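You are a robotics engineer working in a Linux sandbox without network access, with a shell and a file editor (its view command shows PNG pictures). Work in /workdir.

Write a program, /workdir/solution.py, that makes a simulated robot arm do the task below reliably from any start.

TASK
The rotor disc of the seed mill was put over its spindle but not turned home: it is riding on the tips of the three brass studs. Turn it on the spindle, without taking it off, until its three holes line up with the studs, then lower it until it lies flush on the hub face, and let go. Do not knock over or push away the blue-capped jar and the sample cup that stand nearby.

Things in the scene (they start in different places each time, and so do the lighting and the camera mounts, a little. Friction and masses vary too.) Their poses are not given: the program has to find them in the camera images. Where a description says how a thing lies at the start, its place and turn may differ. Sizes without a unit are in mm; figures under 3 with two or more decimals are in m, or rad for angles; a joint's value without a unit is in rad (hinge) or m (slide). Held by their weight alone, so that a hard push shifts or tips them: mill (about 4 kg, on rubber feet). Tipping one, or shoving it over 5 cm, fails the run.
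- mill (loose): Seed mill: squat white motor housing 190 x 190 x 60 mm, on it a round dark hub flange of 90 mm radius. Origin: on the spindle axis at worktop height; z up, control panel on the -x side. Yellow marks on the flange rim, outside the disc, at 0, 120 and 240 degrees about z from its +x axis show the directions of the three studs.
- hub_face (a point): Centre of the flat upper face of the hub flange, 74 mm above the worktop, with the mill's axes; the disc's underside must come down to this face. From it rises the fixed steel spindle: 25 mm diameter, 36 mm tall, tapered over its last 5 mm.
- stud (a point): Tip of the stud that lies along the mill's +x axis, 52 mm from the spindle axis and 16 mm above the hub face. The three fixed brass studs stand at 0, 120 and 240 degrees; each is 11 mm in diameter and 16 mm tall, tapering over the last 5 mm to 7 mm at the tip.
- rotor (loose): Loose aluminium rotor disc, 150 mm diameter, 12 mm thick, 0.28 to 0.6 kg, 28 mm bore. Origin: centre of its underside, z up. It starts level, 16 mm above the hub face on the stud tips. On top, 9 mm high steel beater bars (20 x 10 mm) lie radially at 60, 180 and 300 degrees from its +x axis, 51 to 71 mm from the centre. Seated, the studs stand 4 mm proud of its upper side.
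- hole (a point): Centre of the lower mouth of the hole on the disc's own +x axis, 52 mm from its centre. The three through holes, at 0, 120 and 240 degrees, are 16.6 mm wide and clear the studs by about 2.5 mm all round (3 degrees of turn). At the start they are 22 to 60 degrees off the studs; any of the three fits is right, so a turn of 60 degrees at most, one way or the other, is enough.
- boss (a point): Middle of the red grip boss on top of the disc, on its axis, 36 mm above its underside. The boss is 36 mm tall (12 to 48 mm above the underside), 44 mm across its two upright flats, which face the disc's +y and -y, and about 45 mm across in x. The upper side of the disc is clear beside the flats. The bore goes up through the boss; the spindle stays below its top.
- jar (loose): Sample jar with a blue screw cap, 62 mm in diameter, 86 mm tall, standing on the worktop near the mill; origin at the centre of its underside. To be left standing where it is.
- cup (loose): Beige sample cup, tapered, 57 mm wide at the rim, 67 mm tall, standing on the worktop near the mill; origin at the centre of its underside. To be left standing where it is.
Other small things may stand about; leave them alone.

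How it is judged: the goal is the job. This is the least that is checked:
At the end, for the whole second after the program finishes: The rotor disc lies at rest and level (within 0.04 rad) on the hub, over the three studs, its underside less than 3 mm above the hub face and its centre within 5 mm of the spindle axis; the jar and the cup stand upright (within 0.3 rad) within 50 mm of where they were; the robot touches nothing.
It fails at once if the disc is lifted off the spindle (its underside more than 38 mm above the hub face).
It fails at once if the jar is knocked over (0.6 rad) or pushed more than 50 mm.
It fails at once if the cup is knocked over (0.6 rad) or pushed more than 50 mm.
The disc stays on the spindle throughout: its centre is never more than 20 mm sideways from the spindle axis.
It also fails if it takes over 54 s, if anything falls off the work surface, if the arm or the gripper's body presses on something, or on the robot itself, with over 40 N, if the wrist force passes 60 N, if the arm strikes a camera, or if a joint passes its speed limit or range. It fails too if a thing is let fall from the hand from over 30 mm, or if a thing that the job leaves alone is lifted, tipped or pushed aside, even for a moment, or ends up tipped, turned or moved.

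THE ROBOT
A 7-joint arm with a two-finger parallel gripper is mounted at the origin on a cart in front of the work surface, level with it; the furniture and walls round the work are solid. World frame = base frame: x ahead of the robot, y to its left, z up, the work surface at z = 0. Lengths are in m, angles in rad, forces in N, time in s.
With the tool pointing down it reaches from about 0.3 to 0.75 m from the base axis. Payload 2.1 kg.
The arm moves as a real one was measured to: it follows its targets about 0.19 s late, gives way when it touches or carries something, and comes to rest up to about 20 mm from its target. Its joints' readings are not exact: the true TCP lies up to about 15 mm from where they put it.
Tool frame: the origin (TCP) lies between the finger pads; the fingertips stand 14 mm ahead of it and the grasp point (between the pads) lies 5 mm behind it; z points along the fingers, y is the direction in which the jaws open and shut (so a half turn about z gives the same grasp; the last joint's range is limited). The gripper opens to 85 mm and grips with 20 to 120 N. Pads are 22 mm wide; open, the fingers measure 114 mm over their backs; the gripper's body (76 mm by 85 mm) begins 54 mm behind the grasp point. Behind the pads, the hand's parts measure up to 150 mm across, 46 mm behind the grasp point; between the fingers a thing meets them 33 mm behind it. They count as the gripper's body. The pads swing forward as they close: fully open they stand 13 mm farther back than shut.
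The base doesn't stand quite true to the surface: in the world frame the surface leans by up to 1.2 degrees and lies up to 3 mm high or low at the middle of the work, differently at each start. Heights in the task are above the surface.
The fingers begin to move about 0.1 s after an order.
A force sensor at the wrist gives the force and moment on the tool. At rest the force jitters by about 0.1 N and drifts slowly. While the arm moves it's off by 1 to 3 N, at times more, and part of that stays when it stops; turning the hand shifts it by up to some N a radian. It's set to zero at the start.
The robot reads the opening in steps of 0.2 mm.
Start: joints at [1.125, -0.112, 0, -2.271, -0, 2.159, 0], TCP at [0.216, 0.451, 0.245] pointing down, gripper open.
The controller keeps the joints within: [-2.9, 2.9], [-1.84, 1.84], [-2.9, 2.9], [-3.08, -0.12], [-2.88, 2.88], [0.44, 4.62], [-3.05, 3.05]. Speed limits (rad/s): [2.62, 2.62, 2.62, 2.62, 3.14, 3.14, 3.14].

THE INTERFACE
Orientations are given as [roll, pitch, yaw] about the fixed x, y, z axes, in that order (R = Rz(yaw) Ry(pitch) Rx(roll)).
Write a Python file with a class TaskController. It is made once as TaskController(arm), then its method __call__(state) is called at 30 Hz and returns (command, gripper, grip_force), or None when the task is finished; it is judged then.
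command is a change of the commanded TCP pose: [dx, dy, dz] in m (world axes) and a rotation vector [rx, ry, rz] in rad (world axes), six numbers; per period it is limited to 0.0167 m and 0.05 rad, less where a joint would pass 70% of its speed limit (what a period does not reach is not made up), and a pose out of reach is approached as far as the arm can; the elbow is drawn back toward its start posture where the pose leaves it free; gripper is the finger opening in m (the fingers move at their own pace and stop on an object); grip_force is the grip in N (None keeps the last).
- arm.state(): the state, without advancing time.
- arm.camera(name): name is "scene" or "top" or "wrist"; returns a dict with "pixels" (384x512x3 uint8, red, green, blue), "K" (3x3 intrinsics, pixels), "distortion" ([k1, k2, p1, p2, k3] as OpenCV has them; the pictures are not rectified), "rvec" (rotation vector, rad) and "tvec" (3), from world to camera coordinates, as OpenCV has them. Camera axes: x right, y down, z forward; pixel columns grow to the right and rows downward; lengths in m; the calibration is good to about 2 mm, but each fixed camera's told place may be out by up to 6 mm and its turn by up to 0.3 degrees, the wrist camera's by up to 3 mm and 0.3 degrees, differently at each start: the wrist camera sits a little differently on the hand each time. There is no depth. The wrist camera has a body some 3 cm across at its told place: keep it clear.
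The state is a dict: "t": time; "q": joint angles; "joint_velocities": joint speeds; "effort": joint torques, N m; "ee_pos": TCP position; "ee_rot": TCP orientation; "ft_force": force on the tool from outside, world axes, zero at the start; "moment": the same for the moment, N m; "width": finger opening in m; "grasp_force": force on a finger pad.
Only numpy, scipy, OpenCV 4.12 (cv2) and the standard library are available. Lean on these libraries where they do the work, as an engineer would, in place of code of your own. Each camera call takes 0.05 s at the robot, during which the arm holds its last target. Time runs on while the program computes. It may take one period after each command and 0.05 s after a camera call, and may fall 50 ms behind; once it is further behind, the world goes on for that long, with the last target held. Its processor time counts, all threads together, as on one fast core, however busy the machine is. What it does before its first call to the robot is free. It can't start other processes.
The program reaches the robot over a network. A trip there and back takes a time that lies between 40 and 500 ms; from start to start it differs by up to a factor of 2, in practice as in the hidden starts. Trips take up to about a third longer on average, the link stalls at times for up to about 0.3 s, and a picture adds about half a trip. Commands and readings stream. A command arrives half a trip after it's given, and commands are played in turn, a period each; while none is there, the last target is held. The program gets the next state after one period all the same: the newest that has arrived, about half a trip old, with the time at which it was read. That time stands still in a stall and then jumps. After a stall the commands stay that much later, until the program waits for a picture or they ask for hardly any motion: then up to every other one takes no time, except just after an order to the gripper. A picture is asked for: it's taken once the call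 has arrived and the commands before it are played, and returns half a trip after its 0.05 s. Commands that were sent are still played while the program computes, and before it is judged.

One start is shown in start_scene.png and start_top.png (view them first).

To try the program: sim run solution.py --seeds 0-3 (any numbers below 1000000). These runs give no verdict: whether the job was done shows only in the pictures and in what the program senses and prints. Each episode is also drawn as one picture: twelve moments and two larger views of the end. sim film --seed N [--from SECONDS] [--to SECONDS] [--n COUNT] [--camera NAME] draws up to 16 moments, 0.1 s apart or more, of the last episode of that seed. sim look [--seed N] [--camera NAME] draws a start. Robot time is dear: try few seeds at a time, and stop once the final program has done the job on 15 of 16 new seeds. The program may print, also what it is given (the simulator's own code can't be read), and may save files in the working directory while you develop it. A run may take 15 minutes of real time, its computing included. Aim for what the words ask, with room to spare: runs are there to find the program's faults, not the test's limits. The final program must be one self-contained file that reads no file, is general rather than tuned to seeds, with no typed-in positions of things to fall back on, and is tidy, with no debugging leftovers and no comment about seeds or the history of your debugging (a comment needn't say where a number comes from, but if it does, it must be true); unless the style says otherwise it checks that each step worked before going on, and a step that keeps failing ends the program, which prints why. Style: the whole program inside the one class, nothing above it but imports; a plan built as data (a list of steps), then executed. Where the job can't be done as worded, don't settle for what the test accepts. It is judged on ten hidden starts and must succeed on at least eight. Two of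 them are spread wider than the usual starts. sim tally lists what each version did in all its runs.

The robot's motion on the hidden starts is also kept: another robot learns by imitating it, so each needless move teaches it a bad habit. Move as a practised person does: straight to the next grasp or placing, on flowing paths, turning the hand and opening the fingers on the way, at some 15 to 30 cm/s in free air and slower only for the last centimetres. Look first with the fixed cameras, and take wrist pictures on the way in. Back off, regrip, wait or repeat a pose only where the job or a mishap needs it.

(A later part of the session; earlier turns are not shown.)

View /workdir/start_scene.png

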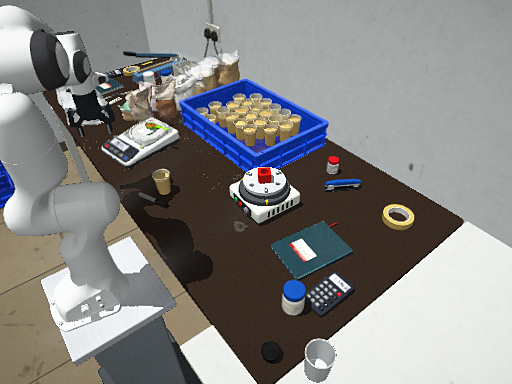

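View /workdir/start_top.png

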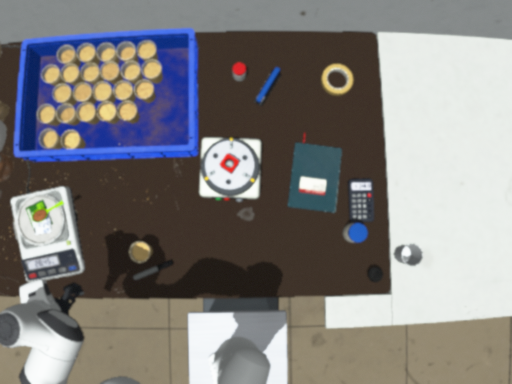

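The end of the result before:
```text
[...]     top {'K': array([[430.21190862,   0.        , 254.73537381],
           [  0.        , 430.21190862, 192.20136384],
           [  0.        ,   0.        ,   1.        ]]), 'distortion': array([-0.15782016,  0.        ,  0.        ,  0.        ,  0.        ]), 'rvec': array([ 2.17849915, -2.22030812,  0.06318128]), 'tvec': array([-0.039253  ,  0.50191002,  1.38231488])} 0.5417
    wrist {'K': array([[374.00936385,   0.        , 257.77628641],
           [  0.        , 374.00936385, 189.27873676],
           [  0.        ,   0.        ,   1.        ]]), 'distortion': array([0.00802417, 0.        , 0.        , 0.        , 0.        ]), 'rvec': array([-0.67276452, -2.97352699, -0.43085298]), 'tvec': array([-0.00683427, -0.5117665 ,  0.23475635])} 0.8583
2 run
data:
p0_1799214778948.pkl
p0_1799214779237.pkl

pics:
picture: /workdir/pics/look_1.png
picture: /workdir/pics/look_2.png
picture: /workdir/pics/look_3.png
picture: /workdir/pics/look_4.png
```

```bash
cd /workdir; python3 -c "
import cv2,pickle,glob,numpy as np
for i in range(1,5): print(cv2.imread(f'pics/look_{i}.png').shape)
from scipy.spatial.transform import Rotation as R
rows=[]
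for f in sorted(glob.glob('data/p0*')):
    d=pickle.load(open(f,'rb'))
    rows.append(np.hstack([d[n]['pixels'][...,::-1] for n in ('scene','top','wrist')]))
    for n in ('scene','top','wrist'):
        Rc=R.from_rotvec(d[n]['rvec']).as_matrix(); c=-Rc.T@d[n]['tvec']; print(n,c)
    s=d['state'];Rt=R.from_euler('xyz',s['ee_rot']).as_matrix()
    print(Rt.T@(c-s['ee_pos']),'\n',Rt.T@Rc.T)
cv2.imwrite('pics/a.png',np.vstack(rows))
"
```

View /workdir/pics/a.png

View /workdir/pics/look_1.png

```text
(384, 512, 3)
(384, 512, 3)
(384, 512, 3)
(384, 512, 3)
scene [-0.02028087 -0.80155242  0.86476702]
top [ 0.40860303 -0.0445996   1.41184954]
wrist [0.1765873  0.38567277 0.37031006]
[-0.07421562 -0.00696302 -0.12829516] 
 [[-8.88004556e-04  9.56369183e-01  2.92159542e-01]
 [-9.99999397e-01 -6.60433397e-04 -8.77554331e-04]
 [-6.46313999e-04 -2.92160145e-01  9.56369192e-01]]
scene [ 0.01012421 -0.77253518  0.88210257]
top [ 0.43116246 -0.03803512  1.40602317]
wrist [0.17659526 0.38568757 0.37029909]
[-0.07421448 -0.00696692 -0.12829363] 
 [[-8.78832537e-04  9.56364972e-01  2.92173354e-01]
 [-9.99999399e-01 -6.48963937e-04 -8.83672751e-04]
 [-6.55503696e-04 -2.92173955e-01  9.56364967e-01]]
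```

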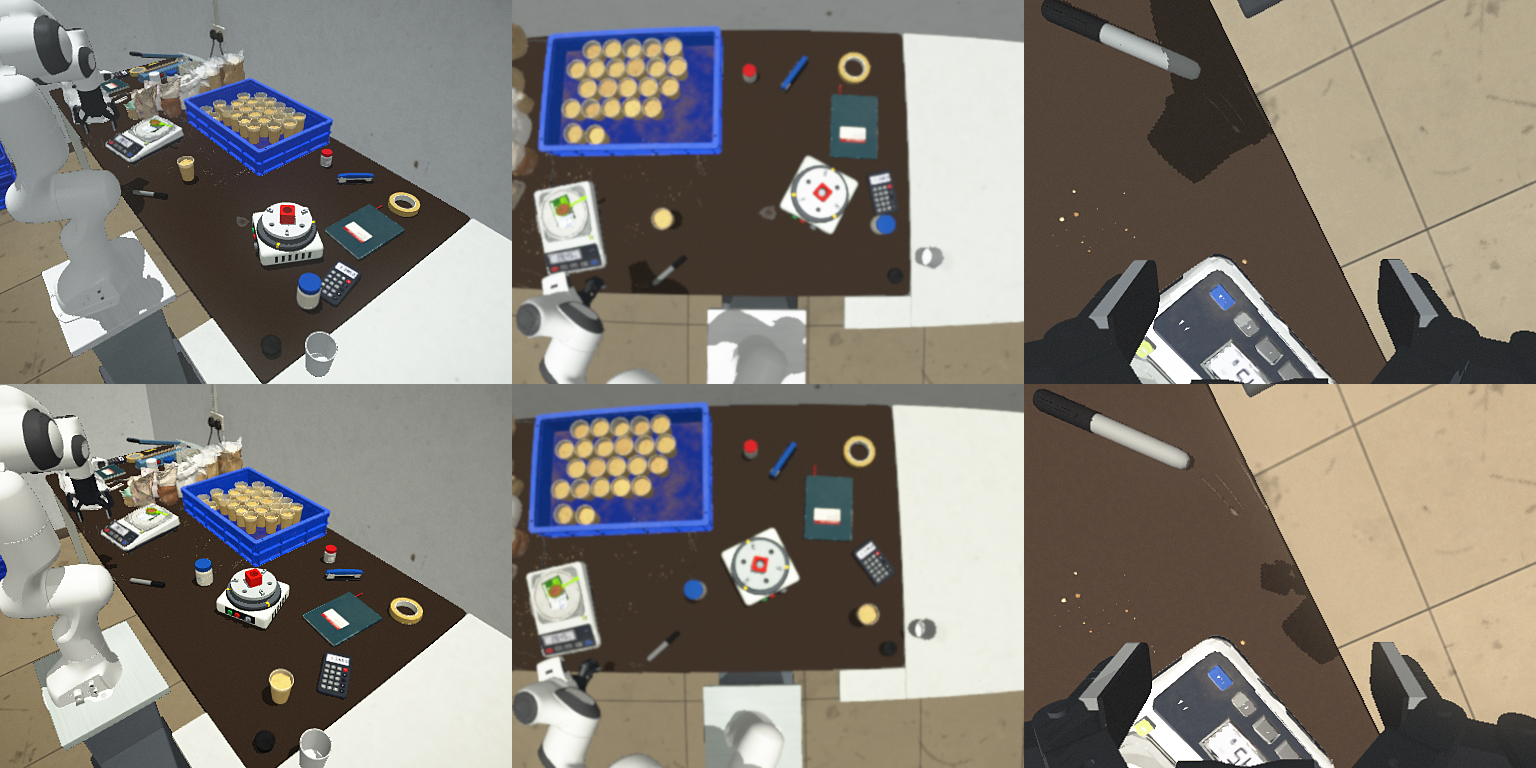

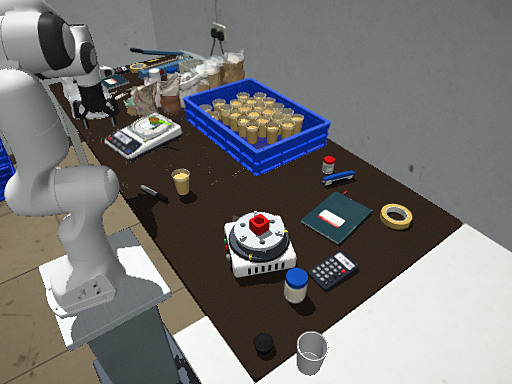

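```bash
cd /workdir; for s in 2 3 4 5 6 7 8 9; do sim look --seed $s --camera top; done; ls pics; python3 -c "
import cv2,numpy as np
im=[cv2.imread(f'pics/look_{i}.png') for i in range(5,13)]
cv2.imwrite('pics/a.png',np.vstack([np.hstack(im[:4]),np.hstack(im[4:])]))
import pickle,glob
from scipy.spatial.transform import Rotation as R
rows=[]
for f in sorted(glob.glob('data/p0*')):
    d=pickle.load(open(f,'rb'));r=[]
    for n in ('scene','top'):
        p=d[n]['pixels'].astype(int); m=((p[...,0]>120)&(p[...,0]>2.5*p[...,1])&(p[...,0]>2.5*p[...,2])).astype('u1')
        k,l,s,c=cv2.connectedComponentsWithStats(m); 
        i=1+np.argmax(s[1:,4]); x,y=c[i].astype(int)
        r.append(cv2.resize(d[n]['pixels'][y-50:y+60,x-55:x+55,::-1],None,fx=6,fy=6,interpolation=cv2.INTER_CUBIC))
    rows.append(np.hstack(r))
cv2.imwrite('pics/b.png',np.vstack(rows))
"
```

View /workdir/pics/a.png

View /workdir/pics/b.png

```text
picture: /workdir/pics/look_5.png
picture: /workdir/pics/look_6.png
picture: /workdir/pics/look_7.png
picture: /workdir/pics/look_8.png
picture: /workdir/pics/look_9.png
picture: /workdir/pics/look_10.png
picture: /workdir/pics/look_11.png
picture: /workdir/pics/look_12.png
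a.png
look_1.png
look_10.png
look_11.png
look_12.png
look_2.png
look_3.png
look_4.png
look_5.png
look_6.png
look_7.png
look_8.png
look_9.png
```

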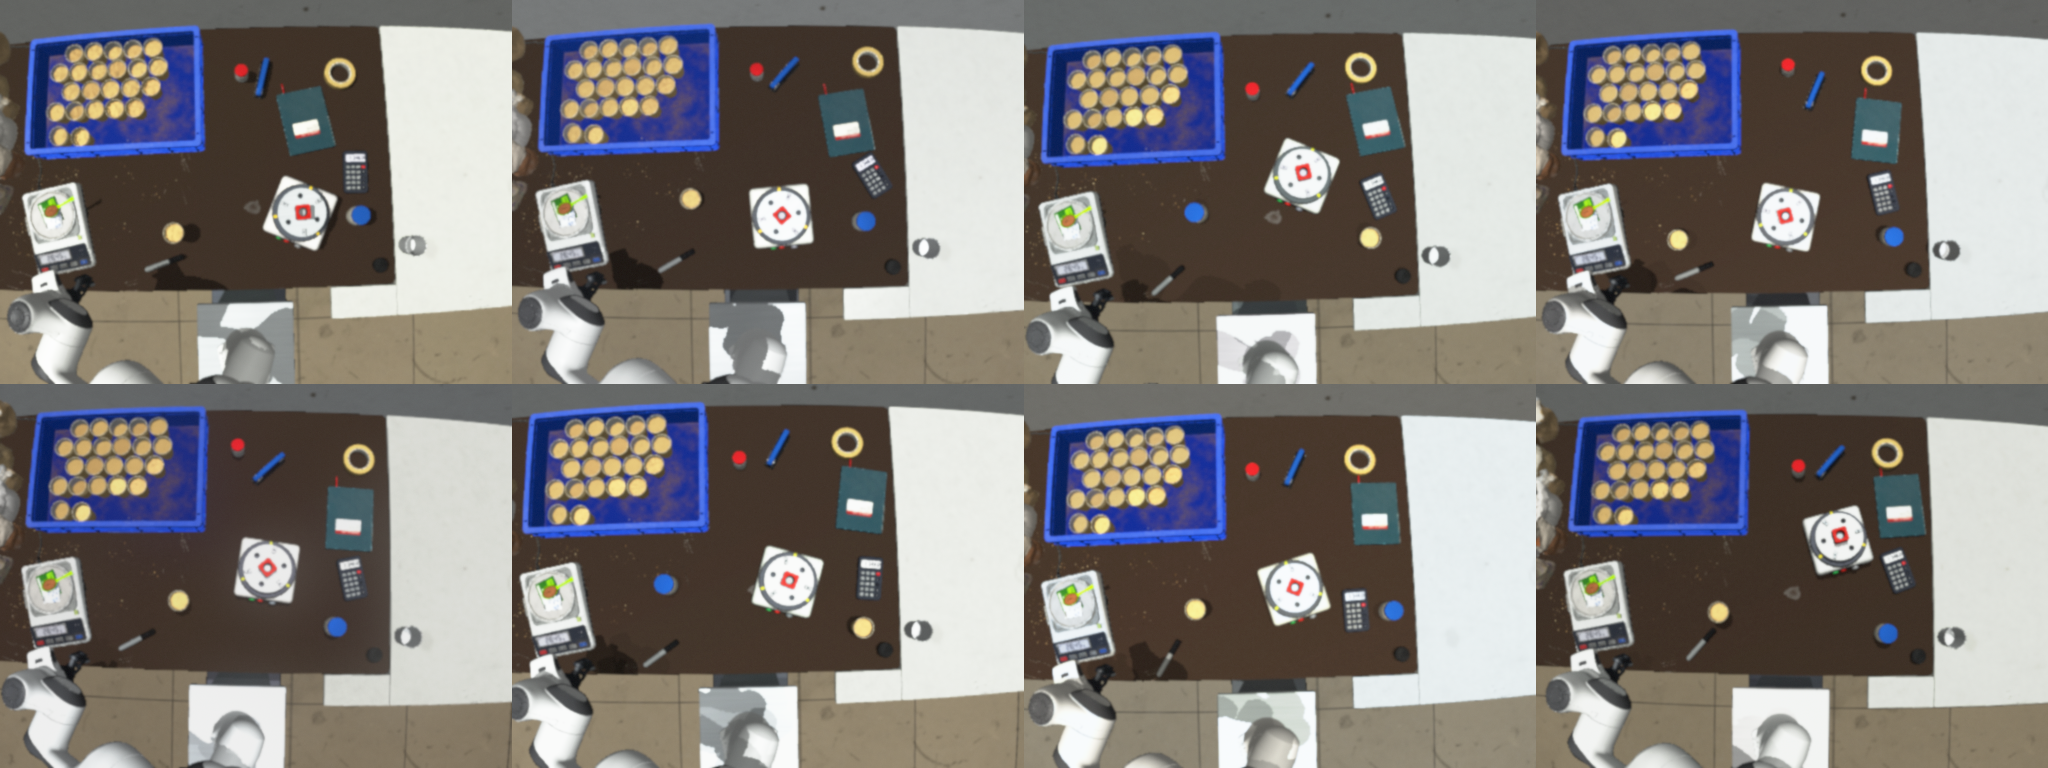

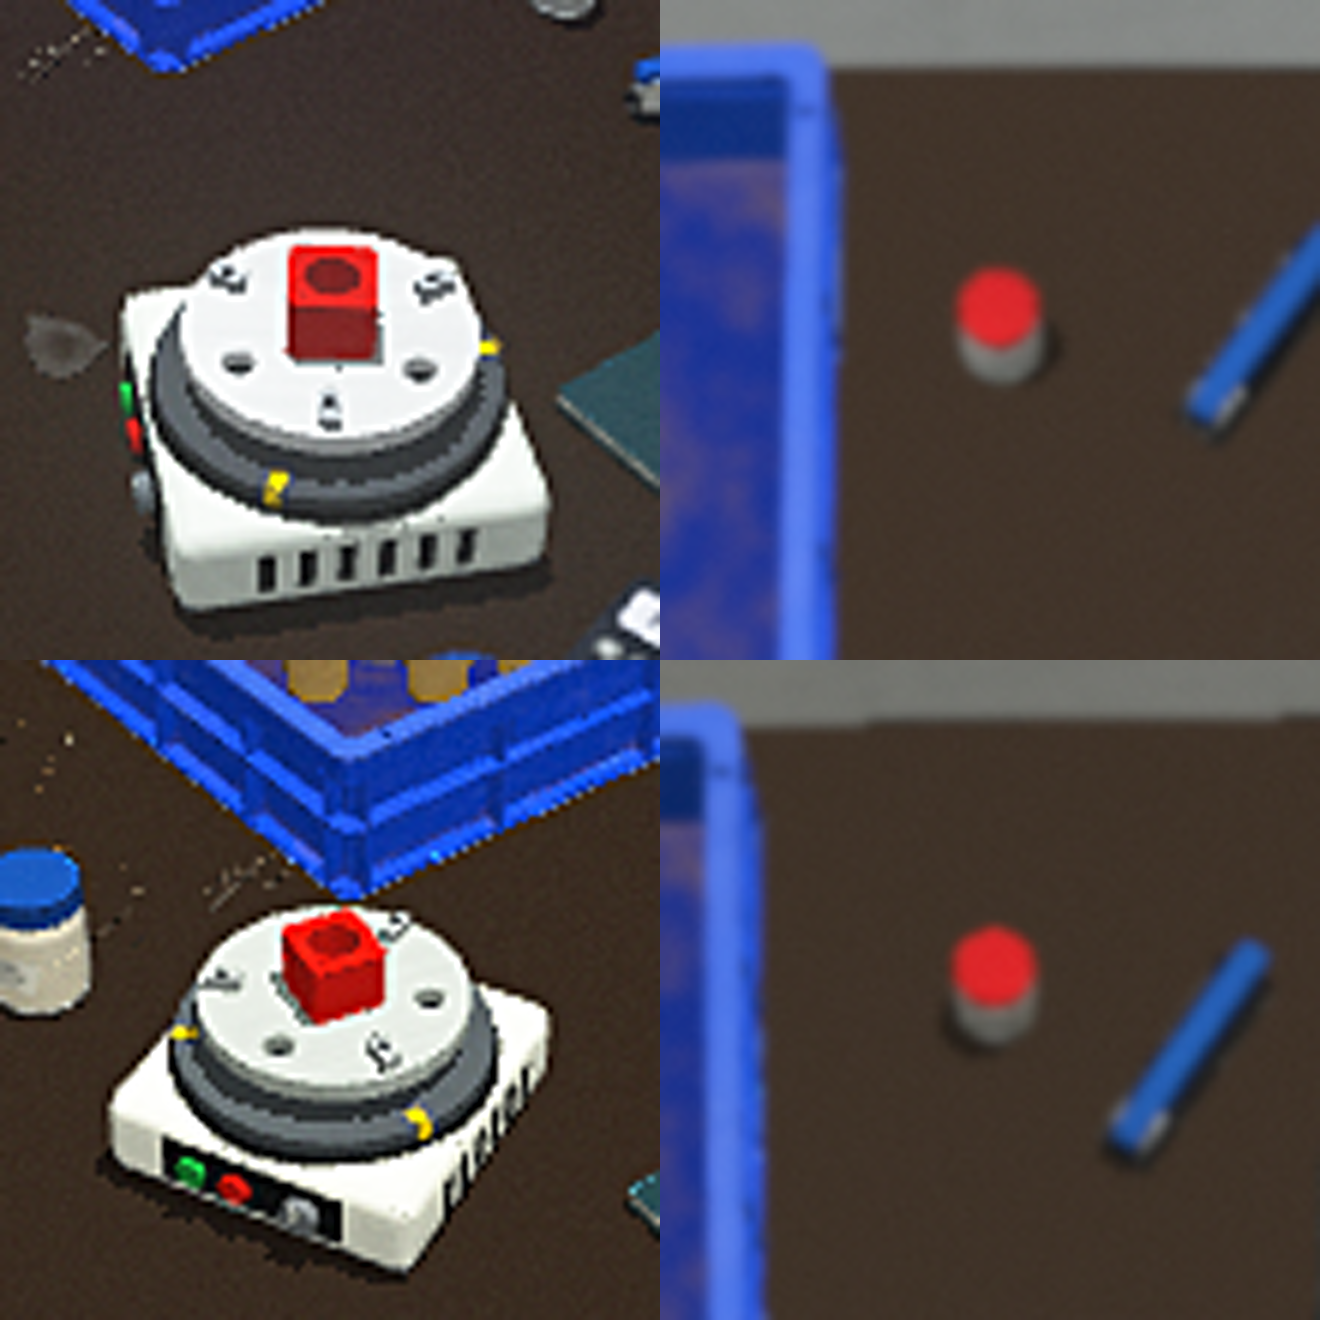

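```bash
cd /workdir; python3 -c "
import cv2,numpy as np
c=[(303,212),(270,215),(279,172),(250,215),(267,184),(277,196),(271,203),(304,152)]
im=[cv2.resize(cv2.imread(f'pics/look_{i+5}.png')[y-40:y+40,x-40:x+40],None,fx=6,fy=6,interpolation=cv2.INTER_CUBIC) for i,(x,y) in enumerate(c)]
cv2.imwrite('pics/a.png',np.vstack([np.hstack(im[:4]),np.hstack(im[4:])]))
"
```

View /workdir/pics/a.png

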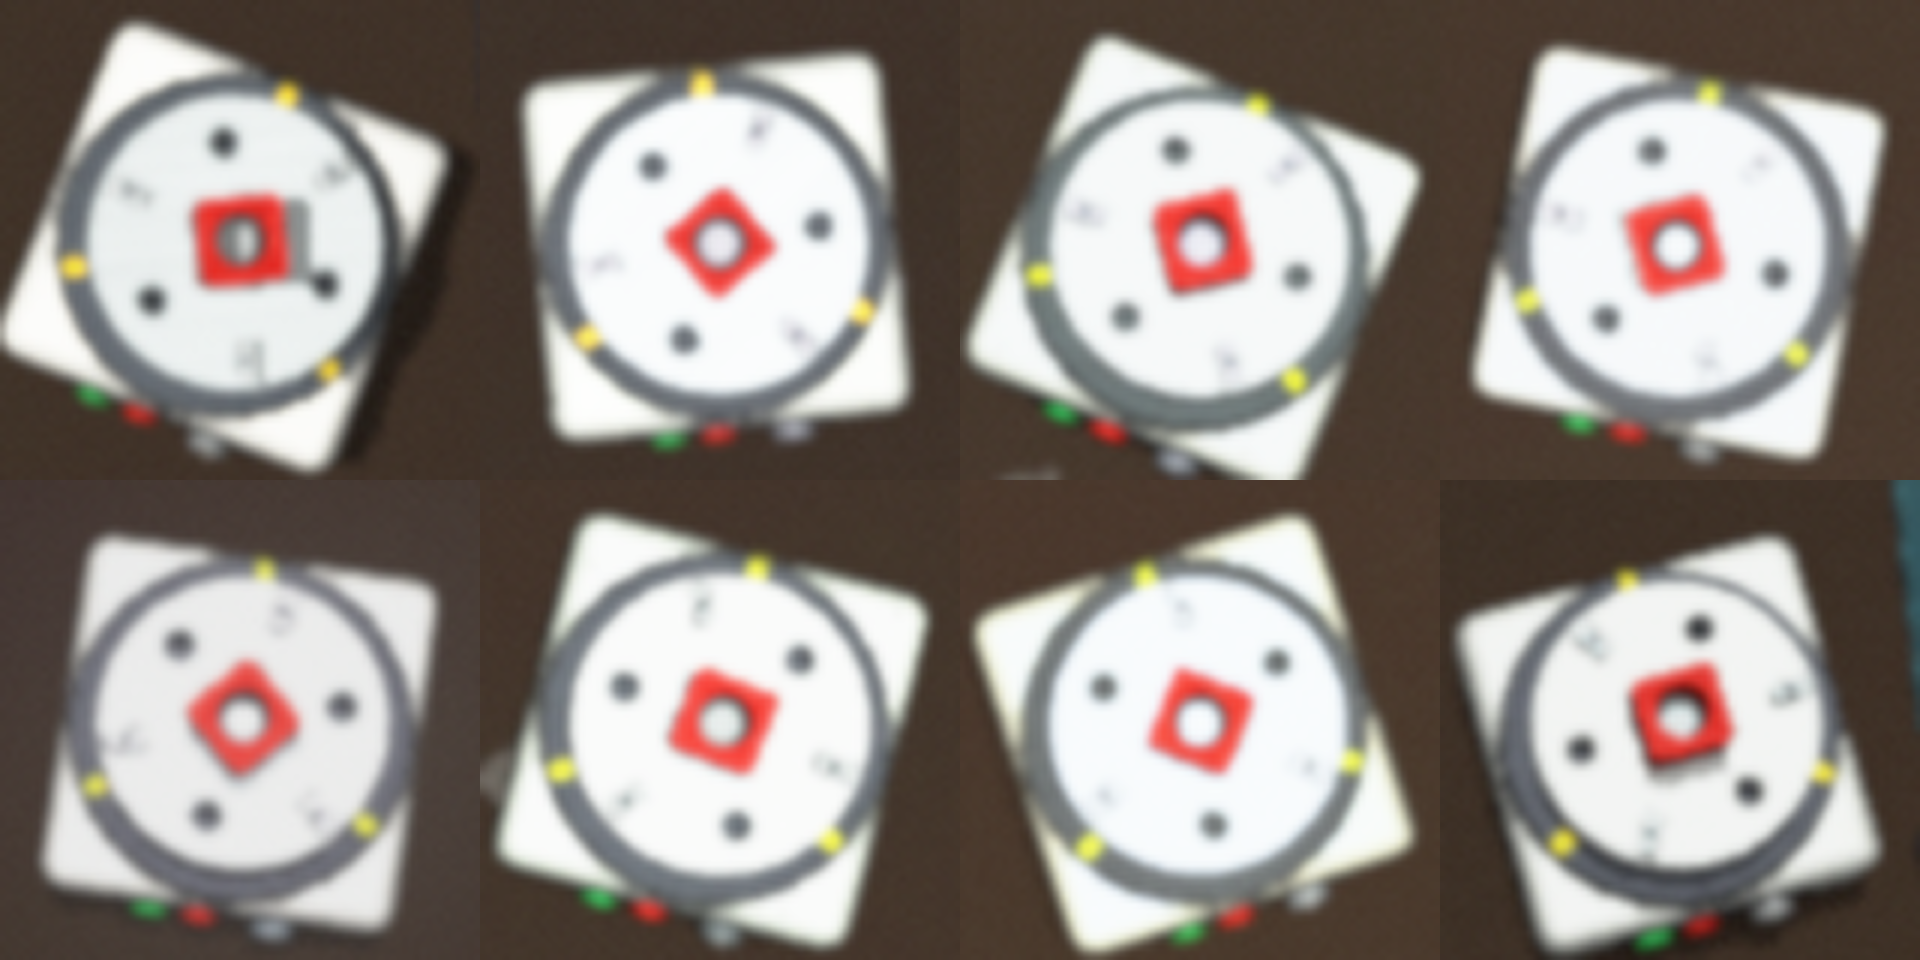

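```bash
cd /workdir; cat > dev/probe1.py <<'E'
import numpy as np, pickle, time, cv2
from scipy.spatial.transform import Rotation as R
def proj(c,P): return cv2.projectPoints(np.asarray(P,float).reshape(-1,3),c['rvec'],c['tvec'],c['K'],c['distortion'])[0].reshape(-1,2)
def back(c,uv,z):
    n=cv2.undistortPoints(np.asarray(uv,float).reshape(-1,1,2),c['K'],c['distortion']).reshape(-1,2)
    Rc=cv2.Rodrigues(c['rvec'])[0];o=-Rc.T@c['tvec'];d=np.c_[n,np.ones(len(n))]@Rc
    return o+d*((z-o[2])/d[:,2:])
def ring(c,im,xy,r,z):
    a=np.radians(np.arange(360));uv=proj(c,np.c_[xy[0]+r*np.cos(a),xy[1]+r*np.sin(a),a*0+z]).astype('f4')
    return cv2.remap(im,uv[None,:,0],uv[None,:,1],cv2.INTER_LINEAR)[0]
def find(c):
    p=c['pixels'].astype('f4');red=p[...,0]-np.maximum(p[...,1],p[...,2]);yel=np.minimum(p[...,0],p[...,1])-p[...,2];g=p.mean(2)
    k,l,s,cc=cv2.connectedComponentsWithStats((red>70).astype('u1'));best=None
    for i in range(1,k):
        if s[i,4]<40: continue
        xy=back(c,cc[i],.135)[0]
        h=ring(c,g,xy,.052,.102);y=ring(c,yel,xy,.084,.074)
        h3=h.reshape(3,120).mean(0);y3=y.reshape(3,120).mean(0)
        sc=min(np.median(h3)-h3.min(),y3.max()-np.median(y3))
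        if best is None or sc>best[0]:
            b=ring(c,red,xy,.026,.136).reshape(4,90).mean(0)
            ha=h3.argmin(); hs=[ha,ha+120,ha+240]; ha=max(hs,key=lambda a:b[(a+45)%90])
            best=(sc,xy,ha,y3.argmax())
    return best
class TaskController:
    def __init__(s, arm):
        s.arm=arm;s.d={'top':arm.camera('top'),'wrist':[],'log':[]}
        s.f=find(s.d['top']);print(s.f);s.g=s.run()
    def move(s,p,yaw,T):
        n=int(T*30);p0=s.p.copy();y0=s.yaw
        for i in range(1,n+1):
            u=i/n;u=u**3*(10-15*u+6*u*u);pn=p0+(p-p0)*u;yn=y0+(yaw-y0)*u
            c=np.r_[pn-s.p,0,0,yn-s.yaw];s.p=pn;s.yaw=yn
            yield c
    def pic(s): 
        s.d['wrist'].append((len(s.d['log']),s.arm.camera('wrist'),s.arm.state()))
    def run(s):
        s.p=s.st['ee_pos'].copy();s.yaw=s.st['ee_rot'][2]
        yaw=np.radians((s.f[2]+90)%180-90);xy=s.f[1][:2]
        yield from s.move(np.r_[xy,.24],yaw,3.0)
        s.pic()
        yield from s.move(s.p,yaw,1.0)
        s.pic()
        yield from s.move(np.r_[xy,.19],yaw,.8)
        s.pic()
        yield from s.move(s.p,yaw,.8)
        s.pic()
        for d in ([.002,0,0],[.002,0,0],[-.004,0,0],[0,.002,0],[0,.002,0],[0,-.004,0],[0,0,.002],[0,0,.002],[0,0,-.004]):
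            yield from s.move(s.p+d,yaw,.2)
            yield from s.move(s.p,yaw,.5)
        yield from s.move(s.p,yaw+.8,1.2)
        yield from s.move(s.p,s.yaw,1)
        s.pic()
    def __call__(s,st):
        s.st=st;c=next(s.g,None)
        if c is None:
            pickle.dump(s.d,open('/workdir/data/p1_%d.pkl'%(time.time()*1000),'wb'));return None
        s.d['log'].append((st,s.p.copy(),s.yaw));return c,0.085,None
E
python3 -c "
import sys;sys.path.insert(0,'dev');from probe1 import *
import glob
for f in sorted(glob.glob('data/p0*')):
    d=pickle.load(open(f,'rb'));print(find(d['top']),find(d['scene']))
" && sim run dev/probe1.py --seeds 0-2; python3 -c "import matplotlib"
```

```text
(np.float32(127.257805), array([ 0.52640256, -0.1982091 ,  0.135     ]), np.int64(49), np.int64(92)) (np.float32(38.687172), array([ 0.5156314 , -0.20867421,  0.135     ]), np.int64(35), np.int64(101))
(np.float32(130.48166), array([ 0.53279911, -0.02708419,  0.135     ]), np.int64(80), np.int64(26)) (np.float32(41.847748), array([ 0.52998034, -0.04809428,  0.135     ]), np.int64(144), np.int64(14))
seed 0: ran (17.26 s)
  peaks (forces smoothed over 0.04 s; joint_speed as a share of its limit): {'wrist_N': 0.79, 'joint_speed': 0.37}
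  printed:
    (np.float32(127.49463), array([ 0.52640256, -0.1982091 ,  0.135     ]), np.int64(49), np.int64(92))
seed 1: ran (17.3 s)
  peaks (forces smoothed over 0.04 s; joint_speed as a share of its limit): {'wrist_N': 0.69, 'joint_speed': 0.37}
  printed:
    (np.float32(130.69852), array([ 0.53279911, -0.02708419,  0.135     ]), np.int64(80), np.int64(26))
seed 2: ran (17.75 s)
  peaks (forces smoothed over 0.04 s; joint_speed as a share of its limit): {'wrist_N': 0.73, 'joint_speed': 0.37}
  printed:
    (np.float32(136.72119), array([ 0.4453765 , -0.18884356,  0.135     ]), np.int64(4), np.int64(96))
seed 0 drawn, picture: /workdir/pics/film_5_0.png
seed 1 drawn, picture: /workdir/pics/film_5_1.png
seed 2 drawn, picture: /workdir/pics/film_5_2.png
3 run
Traceback (most recent call last):
  File "<string>", line 1, in <module>
    import matplotlib
ModuleNotFoundError: No module named 'matplotlib'
```

```bash
cd /workdir; cat > dev/an1.py <<'E'
import pickle,glob,numpy as np,cv2
from scipy.spatial.transform import Rotation as R
np.set_printoptions(precision=1,suppress=True,linewidth=200)
rows=[]
for j,f in enumerate(sorted(glob.glob('data/p1*'))):
    d=pickle.load(open(f,'rb'))
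    rows.append(np.hstack([d['wrist'][i][1]['pixels'][...,::-1] for i in (0,1,3,4)]))
    print([(w[0],w[2]['t']) for w in d['wrist']])
    for i,(st,p,yaw) in enumerate(d['log']):
        if i%(6 if j==0 else 21)==0:
            e=(R.from_euler('xyz',st['ee_rot'])*R.from_euler('xyz',[np.pi,0,yaw]).inv()).as_rotvec()
            print(i,'%.2f'%st['t'],p*1e3,(st['ee_pos']-p)*1e3,np.degrees(e),st['ft_force'])
cv2.imwrite('pics/a.png',np.vstack(rows))
E
python3 dev/an1.py
```

View /workdir/pics/a.png

```text
[(90, 3.55), (120, 4.8667), (144, 5.9833), (168, 7.1), (423, 15.9167)]
0 0.23 [214.4 448.6 241.4] [-0.  0.  0.] [-0.5  0.2 -0. ] [ 0.  -0.1  0.1]
6 0.43 [215.7 446.6 241.3] [-1.3  2.   0. ] [-0.5  0.2 -0.1] [-0.1  0.  -0.1]
12 0.63 [222.  437.2 241.3] [-7.6 11.4  0. ] [-0.5  0.2 -0.4] [-0.1  0.1 -0.1]
18 0.83 [235.7 416.8 241.3] [-20.8  31.1  -0.4] [-0.5  0.2 -1.1] [-0.5  0.4  0.2]
24 1.03 [257.4 384.4 241.2] [-36.1  57.   -3.1] [-0.8  0.5 -2.4] [-0.7  0.2  0.7]
30 1.23 [286.5 340.8 241. ] [-49.3  82.   -5.3] [-1.1  0.8 -3.4] [-0.6  1.1 -0.2]
36 1.43 [321.6 288.4 240.9] [-59.5 101.9  -4.8] [-1.2  0.9 -4.2] [ 1.5  1.7 -1.2]
42 1.63 [360.3 230.6 240.7] [-66.4 114.6  -3.7] [-1.2  0.8 -4.8] [-0.8  1.4 -0.8]
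48 1.83 [400.  171.3 240.6] [-69.8 119.1  -2.9] [-1.1  0.8 -5.1] [0.1 0.9 1.6]
54 2.03 [437.8 114.9 240.4] [-69.9 115.4  -2.2] [-0.8  0.8 -5.2] [-0.1  0.8 -0.1]
60 2.23 [471.1  65.1 240.3] [-70.5 103.5  -3.1] [-0.4  1.1 -4.9] [ 2.1  0.5 -1. ]
66 2.42 [497.9  25.  240.1] [-69.4  89.5  -0.4] [ 0.4  1.  -4.4] [-0.1 -0.7  0.1]
72 2.63 [517.   -3.4 240.1] [-57.3  64.9   2.2] [ 0.1  0.5 -3.3] [ 0.5 -0.1  0.7]
78 2.83 [528.  -19.9 240. ] [-42.9  42.9   1.9] [-0.2  0.4 -2.4] [ 0.5 -0.3  0.4]
84 3.02 [532.3 -26.3 240. ] [-27.7  23.7   0.6] [-0.3  0.4 -1.6] [ 0.6 -0.6  0.1]
90 3.23 [532.8 -27.1 240. ] [-14.3   6.4  -1.2] [-0.6  0.3 -1. ] [ 0.7 -0.  -0.7]
96 3.75 [532.8 -27.1 240. ] [-6.   0.9 -2.3] [-0.9  0.3 -0.5] [ 0.4  0.5 -0.3]
102 3.95 [532.8 -27.1 240. ] [-6.   1.  -2.2] [-0.9  0.3 -0.5] [ 0.1  0.4 -0.3]
108 4.15 [532.8 -27.1 240. ] [-5.9  0.9 -2.1] [-0.9  0.3 -0.5] [ 0.2  0.4 -0.3]
114 4.35 [532.8 -27.1 240. ] [-5.9  0.8 -2. ] [-0.9  0.2 -0.5] [-0.1  0.6 -0.1]
120 4.55 [532.8 -27.1 240. ] [-5.9  0.8 -2. ] [-0.9  0.3 -0.5] [ 0.   0.5 -0.3]
126 5.07 [532.8 -27.1 232.4] [-6.   0.6  5.5] [-0.9  0.3 -0.5] [-0.   0.2 -0.1]
132 5.27 [532.8 -27.1 211.1] [-6.   0.7 26.6] [-0.9  0.3 -0.5] [-0.   0.5 -0. ]
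138 5.47 [532.8 -27.1 193.2] [-6.5  0.8 39.5] [-0.9  0.7 -0.5] [-0.2  0.2  0.6]
144 5.67 [532.8 -27.1 190. ] [-4.7  0.8 24.8] [-0.9  1.  -0.5] [ 0.4 -0.2  0.1]
150 6.18 [532.8 -27.1 190. ] [-4.   0.1 -1.4] [-1.1  1.4 -0.5] [0.  0.1 0. ]
156 6.38 [532.8 -27.1 190. ] [-3.9  0.2 -1.4] [-1.1  1.4 -0.5] [-0.2  0.3 -0. ]
162 6.58 [532.8 -27.1 190. ] [-3.9  0.4 -1.5] [-1.1  1.4 -0.5] [-0.1  0.4  0.2]
168 6.78 [532.9 -27.1 190. ] [-3.9  0.5 -1.6] [-1.   1.4 -0.5] [0.  0.2 0. ]
174 7.29 [534.8 -27.1 190. ] [-5.8  0.6 -1.7] [-0.9  1.4 -0.5] [0.2 0.1 0.2]
180 7.50 [534.8 -27.1 190. ] [-5.7  0.7 -1.7] [-0.9  1.4 -0.5] [0.  0.3 0.3]
186 7.70 [534.8 -27.1 190. ] [-5.6  1.  -1.7] [-0.9  1.3 -0.5] [0.2 0.1 0.1]
192 7.90 [536.4 -27.1 190. ] [-7.1  1.  -1.8] [-0.8  1.3 -0.5] [0.2 0.2 0.2]
198 8.10 [536.8 -27.1 190. ] [-7.5  1.1 -1.8] [-0.8  1.3 -0.5] [0.2 0.1 0.4]
204 8.29 [536.8 -27.1 190. ] [-7.3  1.2 -1.8] [-0.8  1.3 -0.5] [0.  0.2 0.4]
210 8.50 [536.7 -27.1 190. ] [-7.1  1.3 -1.8] [-0.7  1.3 -0.5] [0.3 0.2 0.3]
216 8.70 [532.8 -27.1 190. ] [-3.2  1.4 -1.8] [-0.7  1.3 -0.5] [-0.   0.2  0.2]
222 8.90 [532.8 -27.1 190. ] [-3.2  1.5 -1.9] [-0.7  1.3 -0.5] [0.  0.2 0.3]
228 9.09 [532.8 -27.1 190. ] [-3.2  1.4 -1.9] [-0.7  1.3 -0.5] [0.  0.1 0.2]
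234 9.30 [532.8 -25.5 190. ] [-3.3 -0.1 -1.9] [-0.6  1.3 -0.5] [0.1 0.2 0.3]
240 9.49 [532.8 -25.1 190. ] [-3.3 -0.5 -1.9] [-0.6  1.3 -0.5] [0.  0.2 0.1]
246 9.70 [532.8 -25.1 190. ] [-3.2  0.7 -2. ] [-0.6  1.3 -0.4] [0.3 0.2 0.4]
252 9.90 [532.8 -25.  190. ] [-3.2  1.6 -2. ] [-0.6  1.3 -0.3] [-0.1  0.1  0.1]
258 10.10 [532.8 -23.1 190. ] [-3.2 -0.5 -2. ] [-0.6  1.3 -0.3] [-0.1  0.1 -0. ]
264 10.29 [532.8 -23.1 190. ] [-3.2 -0.3 -2. ] [-0.5  1.3 -0.3] [ 0.4 -0.2  0.1]
270 10.50 [532.8 -23.1 190. ] [-3.1  1.4 -2. ] [-0.5  1.3 -0.1] [0.4 0.3 0.2]
276 10.70 [532.8 -26.2 190. ] [-3.1  4.7 -2. ] [-0.5  1.3 -0.1] [0.2 0.2 0.1]
282 10.89 [532.8 -27.1 190. ] [-3.1  5.4 -2. ] [-0.5  1.3 -0.1] [0.3 0.3 0.1]
288 11.10 [532.8 -27.1 190. ] [-3.2  3.1 -2. ] [-0.5  1.3 -0.3] [0.  0.2 0.1]
294 11.30 [532.8 -27.1 190.1] [-3.3  1.4 -2.1] [-0.5  1.3 -0.5] [ 0.1 -0.  -0.2]
300 11.50 [532.8 -27.1 192. ] [-3.3  1.8 -4. ] [-0.5  1.3 -0.5] [ 0.2 -0.  -0.1]
306 11.70 [532.8 -27.1 192. ] [-3.3  2.  -4. ] [-0.5  1.3 -0.5] [ 0.2 -0.1  0. ]
312 11.90 [532.8 -27.1 192. ] [-3.3  2.  -4.1] [-0.4  1.3 -0.5] [ 0.2  0.1 -0. ]
318 12.10 [532.8 -27.1 193.6] [-3.3  2.  -5.6] [-0.4  1.3 -0.5] [ 0.3 -0.  -0.1]
324 12.30 [532.8 -27.1 194. ] [-3.3  2.  -6. ] [-0.4  1.3 -0.5] [0.2 0.1 0.1]
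330 12.50 [532.8 -27.1 194. ] [-3.3  2.  -6.1] [-0.4  1.3 -0.5] [ 0.3  0.  -0.1]
336 12.69 [532.8 -27.1 193.9] [-3.3  2.1 -5.9] [-0.4  1.3 -0.5] [0.1 0.1 0.2]
342 12.90 [532.8 -27.1 190. ] [-3.3  2.1 -2.1] [-0.4  1.3 -0.5] [0.3 0.1 0.1]
348 13.10 [532.8 -27.1 190. ] [-3.3  2.1 -2.1] [-0.4  1.3 -0.5] [ 0.2 -0.1  0.1]
354 13.30 [532.8 -27.1 190. ] [-3.3  2.1 -2.1] [-0.4  1.3 -0.5] [0.1 0.1 0.2]
360 13.50 [532.8 -27.1 190. ] [-3.3  2.1 -2.1] [-0.4  1.3 -1. ] [ 0.1 -0.   0.1]
366 13.70 [532.8 -27.1 190. ] [-3.3  2.1 -2.1] [-0.5  1.3 -6.7] [0.2 0.  0.1]
372 13.90 [532.8 -27.1 190. ] [-3.3  2.4 -2.1] [ -0.6   1.2 -17.8] [ 0.2  0.2 -0. ]
378 14.10 [532.8 -27.1 190. ] [-3.2  2.8 -2.1] [ -0.6   1.2 -25.8] [0.1 0.3 0.2]
384 14.30 [532.8 -27.1 190. ] [-3.2  2.7 -2.1] [ -0.6   1.2 -24.6] [ 0.3  0.2 -0. ]
390 14.50 [532.8 -27.1 190. ] [-3.2  2.5 -2.1] [ -0.5   1.2 -15. ] [-0.2  1.2 -0.9]
396 14.70 [532.8 -27.1 190. ] [-3.3  2.3 -2.1] [-0.4  1.3 -5.5] [ 0.7  0.4 -0.1]
402 14.90 [532.8 -27.1 190. ] [-3.3  2.4 -2.1] [-0.3  1.3 -1.7] [ 0.2  0.5 -0.1]
408 15.10 [532.8 -27.1 190. ] [-3.2  2.5 -2.1] [-0.3  1.3 -0.9] [0.2 0.  0.1]
414 15.30 [532.8 -27.1 190. ] [-3.2  2.5 -2.1] [-0.3  1.3 -0.8] [ 0.   0.3 -0.1]
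420 15.50 [532.8 -27.1 190. ] [-3.2  2.6 -2.1] [-0.3  1.3 -0.8] [ 0.2  0.2 -0.1]
[(90, 3.5333), (120, 4.8417), (144, 5.95), (168, 7.0667), (423, 15.875)]
0 0.23 [214.4 448.6 241.4] [-0.  0.  0.] [-0.5  0.2  0. ] [ 0.1  0.  -0.1]
21 0.93 [244.9 385.4 241.2] [-27.5  59.   -2.4] [-0.7  0.4  1. ] [-0.4  0.4 -0.5]
42 1.62 [357.4 152.1 240.7] [-62.1 157.8  -3.8] [-1.2  0.8  2.4] [-0.5  1.5  0.7]
63 2.33 [ 480.  -102.   240.2] [-70.6 133.5  -0.7] [0.9 0.4 1.9] [0.1 0.9 0.5]
84 3.02 [ 525.9 -197.2  240. ] [-27.8  36.    1.8] [ 0.3 -0.1 -0. ] [ 0.3 -1.3  1.1]
105 4.03 [ 526.4 -198.2  240. ] [-4.   3.2 -3.1] [-0.8  0.1 -0.5] [-0.3  0.4  0. ]
126 5.04 [ 526.4 -198.2  232.4] [-2.8  3.9  3.5] [-0.3 -0.  -0.5] [-0.2 -0.1 -0.1]
147 6.05 [ 526.4 -198.2  190. ] [-4.6  2.5 -1.6] [-0.6  1.7 -0.4] [-0.   0.2  0.2]
168 6.75 [ 526.5 -198.2  190. ] [-4.   3.  -2.3] [-0.3  1.6 -0.4] [0.1 0.3 0.1]
189 7.77 [ 528.5 -198.2  190. ] [-5.   4.7 -3.1] [ 0.1  1.4 -0.3] [ 0.3  0.2 -0.1]
210 8.47 [ 530.3 -198.2  190. ] [-6.   6.  -3.5] [ 0.4  1.3 -0.3] [-0.1 -0.1  0.2]
231 9.17 [ 526.4 -198.1  190. ] [-2.5  5.1 -3.8] [ 0.6  1.2 -0.4] [-0.1 -0.2  0. ]
252 9.87 [ 526.4 -196.1  190. ] [-1.6  5.6 -4. ] [ 0.8  1.1 -0.2] [ 0.  -0.2  0. ]
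273 10.57 [ 526.4 -194.4  190. ] [-0.9  5.8 -4.1] [1.  1.1 0. ] [-0.1  0.  -0. ]
294 11.27 [ 526.4 -198.2  190.1] [-2.4  5.6 -4.3] [ 0.9  1.1 -0.3] [-0.2 -0.  -0.1]
315 11.97 [ 526.4 -198.2  192.1] [-2.3  6.1 -6.3] [ 0.9  1.1 -0.2] [ 0.1  0.2 -0.1]
336 12.67 [ 526.4 -198.2  193.9] [-1.9  5.9 -6.5] [ 0.9  1.  -0.1] [ 0.   0.  -0.1]
357 13.37 [ 526.4 -198.2  190. ] [-1.9  5.9 -2.5] [ 0.9  1.  -0.1] [0.1 0.2 0. ]
378 14.07 [ 526.4 -198.2  190. ] [-1.6  6.7 -2.6] [  0.5   1.2 -26. ] [0.1 0.6 0.4]
399 14.77 [ 526.4 -198.2  190. ] [-1.8  6.3 -2.6] [ 0.8  1.  -3.2] [-0.2  0.3  0.4]
420 15.47 [ 526.4 -198.2  190. ] [-1.8  6.3 -2.6] [ 0.8  1.  -1.1] [-0.4 -0.1  0. ]
[(90, 3.675), (120, 5.0667), (144, 6.25), (168, 7.45), (423, 16.3417)]
0 0.28 [214.4 448.6 241.4] [-0.  0.  0.] [-0.5  0.2  0. ] [-0.1 -0.  -0.1]
21 0.98 [237.  386.3 241.2] [-21.2  59.9  -1.6] [-0.6  0.4  5.6] [-0.5  0.5  0.8]
42 1.68 [320.3 156.4 240.7] [-48.5 170.7  -4.2] [-1.   1.1 15.2] [ 0.1  0.2 -0.7]
63 2.38 [411.  -94.1 240.2] [-51.3 153.3  -1.6] [ 0.1  0.6 13.5] [-0.3 -0.3 -0.2]
84 3.08 [ 445.  -187.8  240. ] [-27.3  44.3   2. ] [0.1 0.3 3.3] [ 0.3 -0.5 -0.1]
105 4.17 [ 445.4 -188.8  240. ] [-8.   4.8 -1.4] [-0.4  1.1 -0.5] [-0.3 -0.2  0.3]
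126 5.27 [ 445.4 -188.8  232.4] [-8.5  4.6  6.2] [-0.5  1.3 -0.5] [ 0.2 -0.2  0.2]
147 6.36 [ 445.4 -188.8  190. ] [-4.6  2.7 -0.9] [-0.5  1.7 -0.5] [ 0.  -0.4 -0.1]
168 7.06 [ 445.4 -188.8  190. ] [-4.4  2.6 -0.5] [-0.5  1.6 -0.5] [ 0.1 -0.2  0.1]
189 8.15 [ 447.4 -188.8  190. ] [-5.8  3.5 -0.1] [-0.5  1.5 -0.4] [ 0.1 -0.2  0.2]
210 8.84 [ 449.2 -188.8  190. ] [-7.   4.1  0.2] [-0.5  1.5 -0.4] [-0.  -0.4  0.2]
231 9.55 [ 445.4 -188.8  190. ] [-3.9  2.3  0.4] [-0.5  1.5 -0.5] [-0.2 -0.3  0.1]
252 10.25 [ 445.4 -186.8  190. ] [-3.   2.2  0.5] [-0.5  1.4 -0.3] [-0.1 -0.4 -0.2]
273 10.95 [ 445.4 -185.   190. ] [-2.6  2.2  0.3] [-0.5  1.5 -0.2] [-0.  -0.4 -0. ]
294 11.64 [ 445.4 -188.8  190.1] [-4.2  2.3  0.2] [-0.5  1.5 -0.5] [-0.2  0.  -0.2]
315 12.35 [ 445.4 -188.8  192.1] [-4.1  2.6 -1.8] [-0.5  1.5 -0.5] [ 0.3 -0.3  0.1]
336 13.05 [ 445.4 -188.8  193.9] [-4.1  2.6 -3.5] [-0.5  1.5 -0.5] [ 0.2 -0.2  0.1]
357 13.75 [ 445.4 -188.8  190. ] [-4.   2.6  0.3] [-0.5  1.5 -0.5] [ 0.1 -0.2  0.2]
378 14.45 [ 445.4 -188.8  190. ] [-4.   2.7  0.3] [ -0.9   1.3 -27.6] [-0.1 -0.2  0. ]
399 15.15 [ 445.4 -188.8  190. ] [-4.   2.7  0.3] [-0.6  1.5 -3.8] [-0.   0.1  0.3]
420 15.85 [ 445.4 -188.8  190. ] [-4.   2.7  0.3] [-0.5  1.5 -0.5] [-0.1  0.1  0.4]
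```

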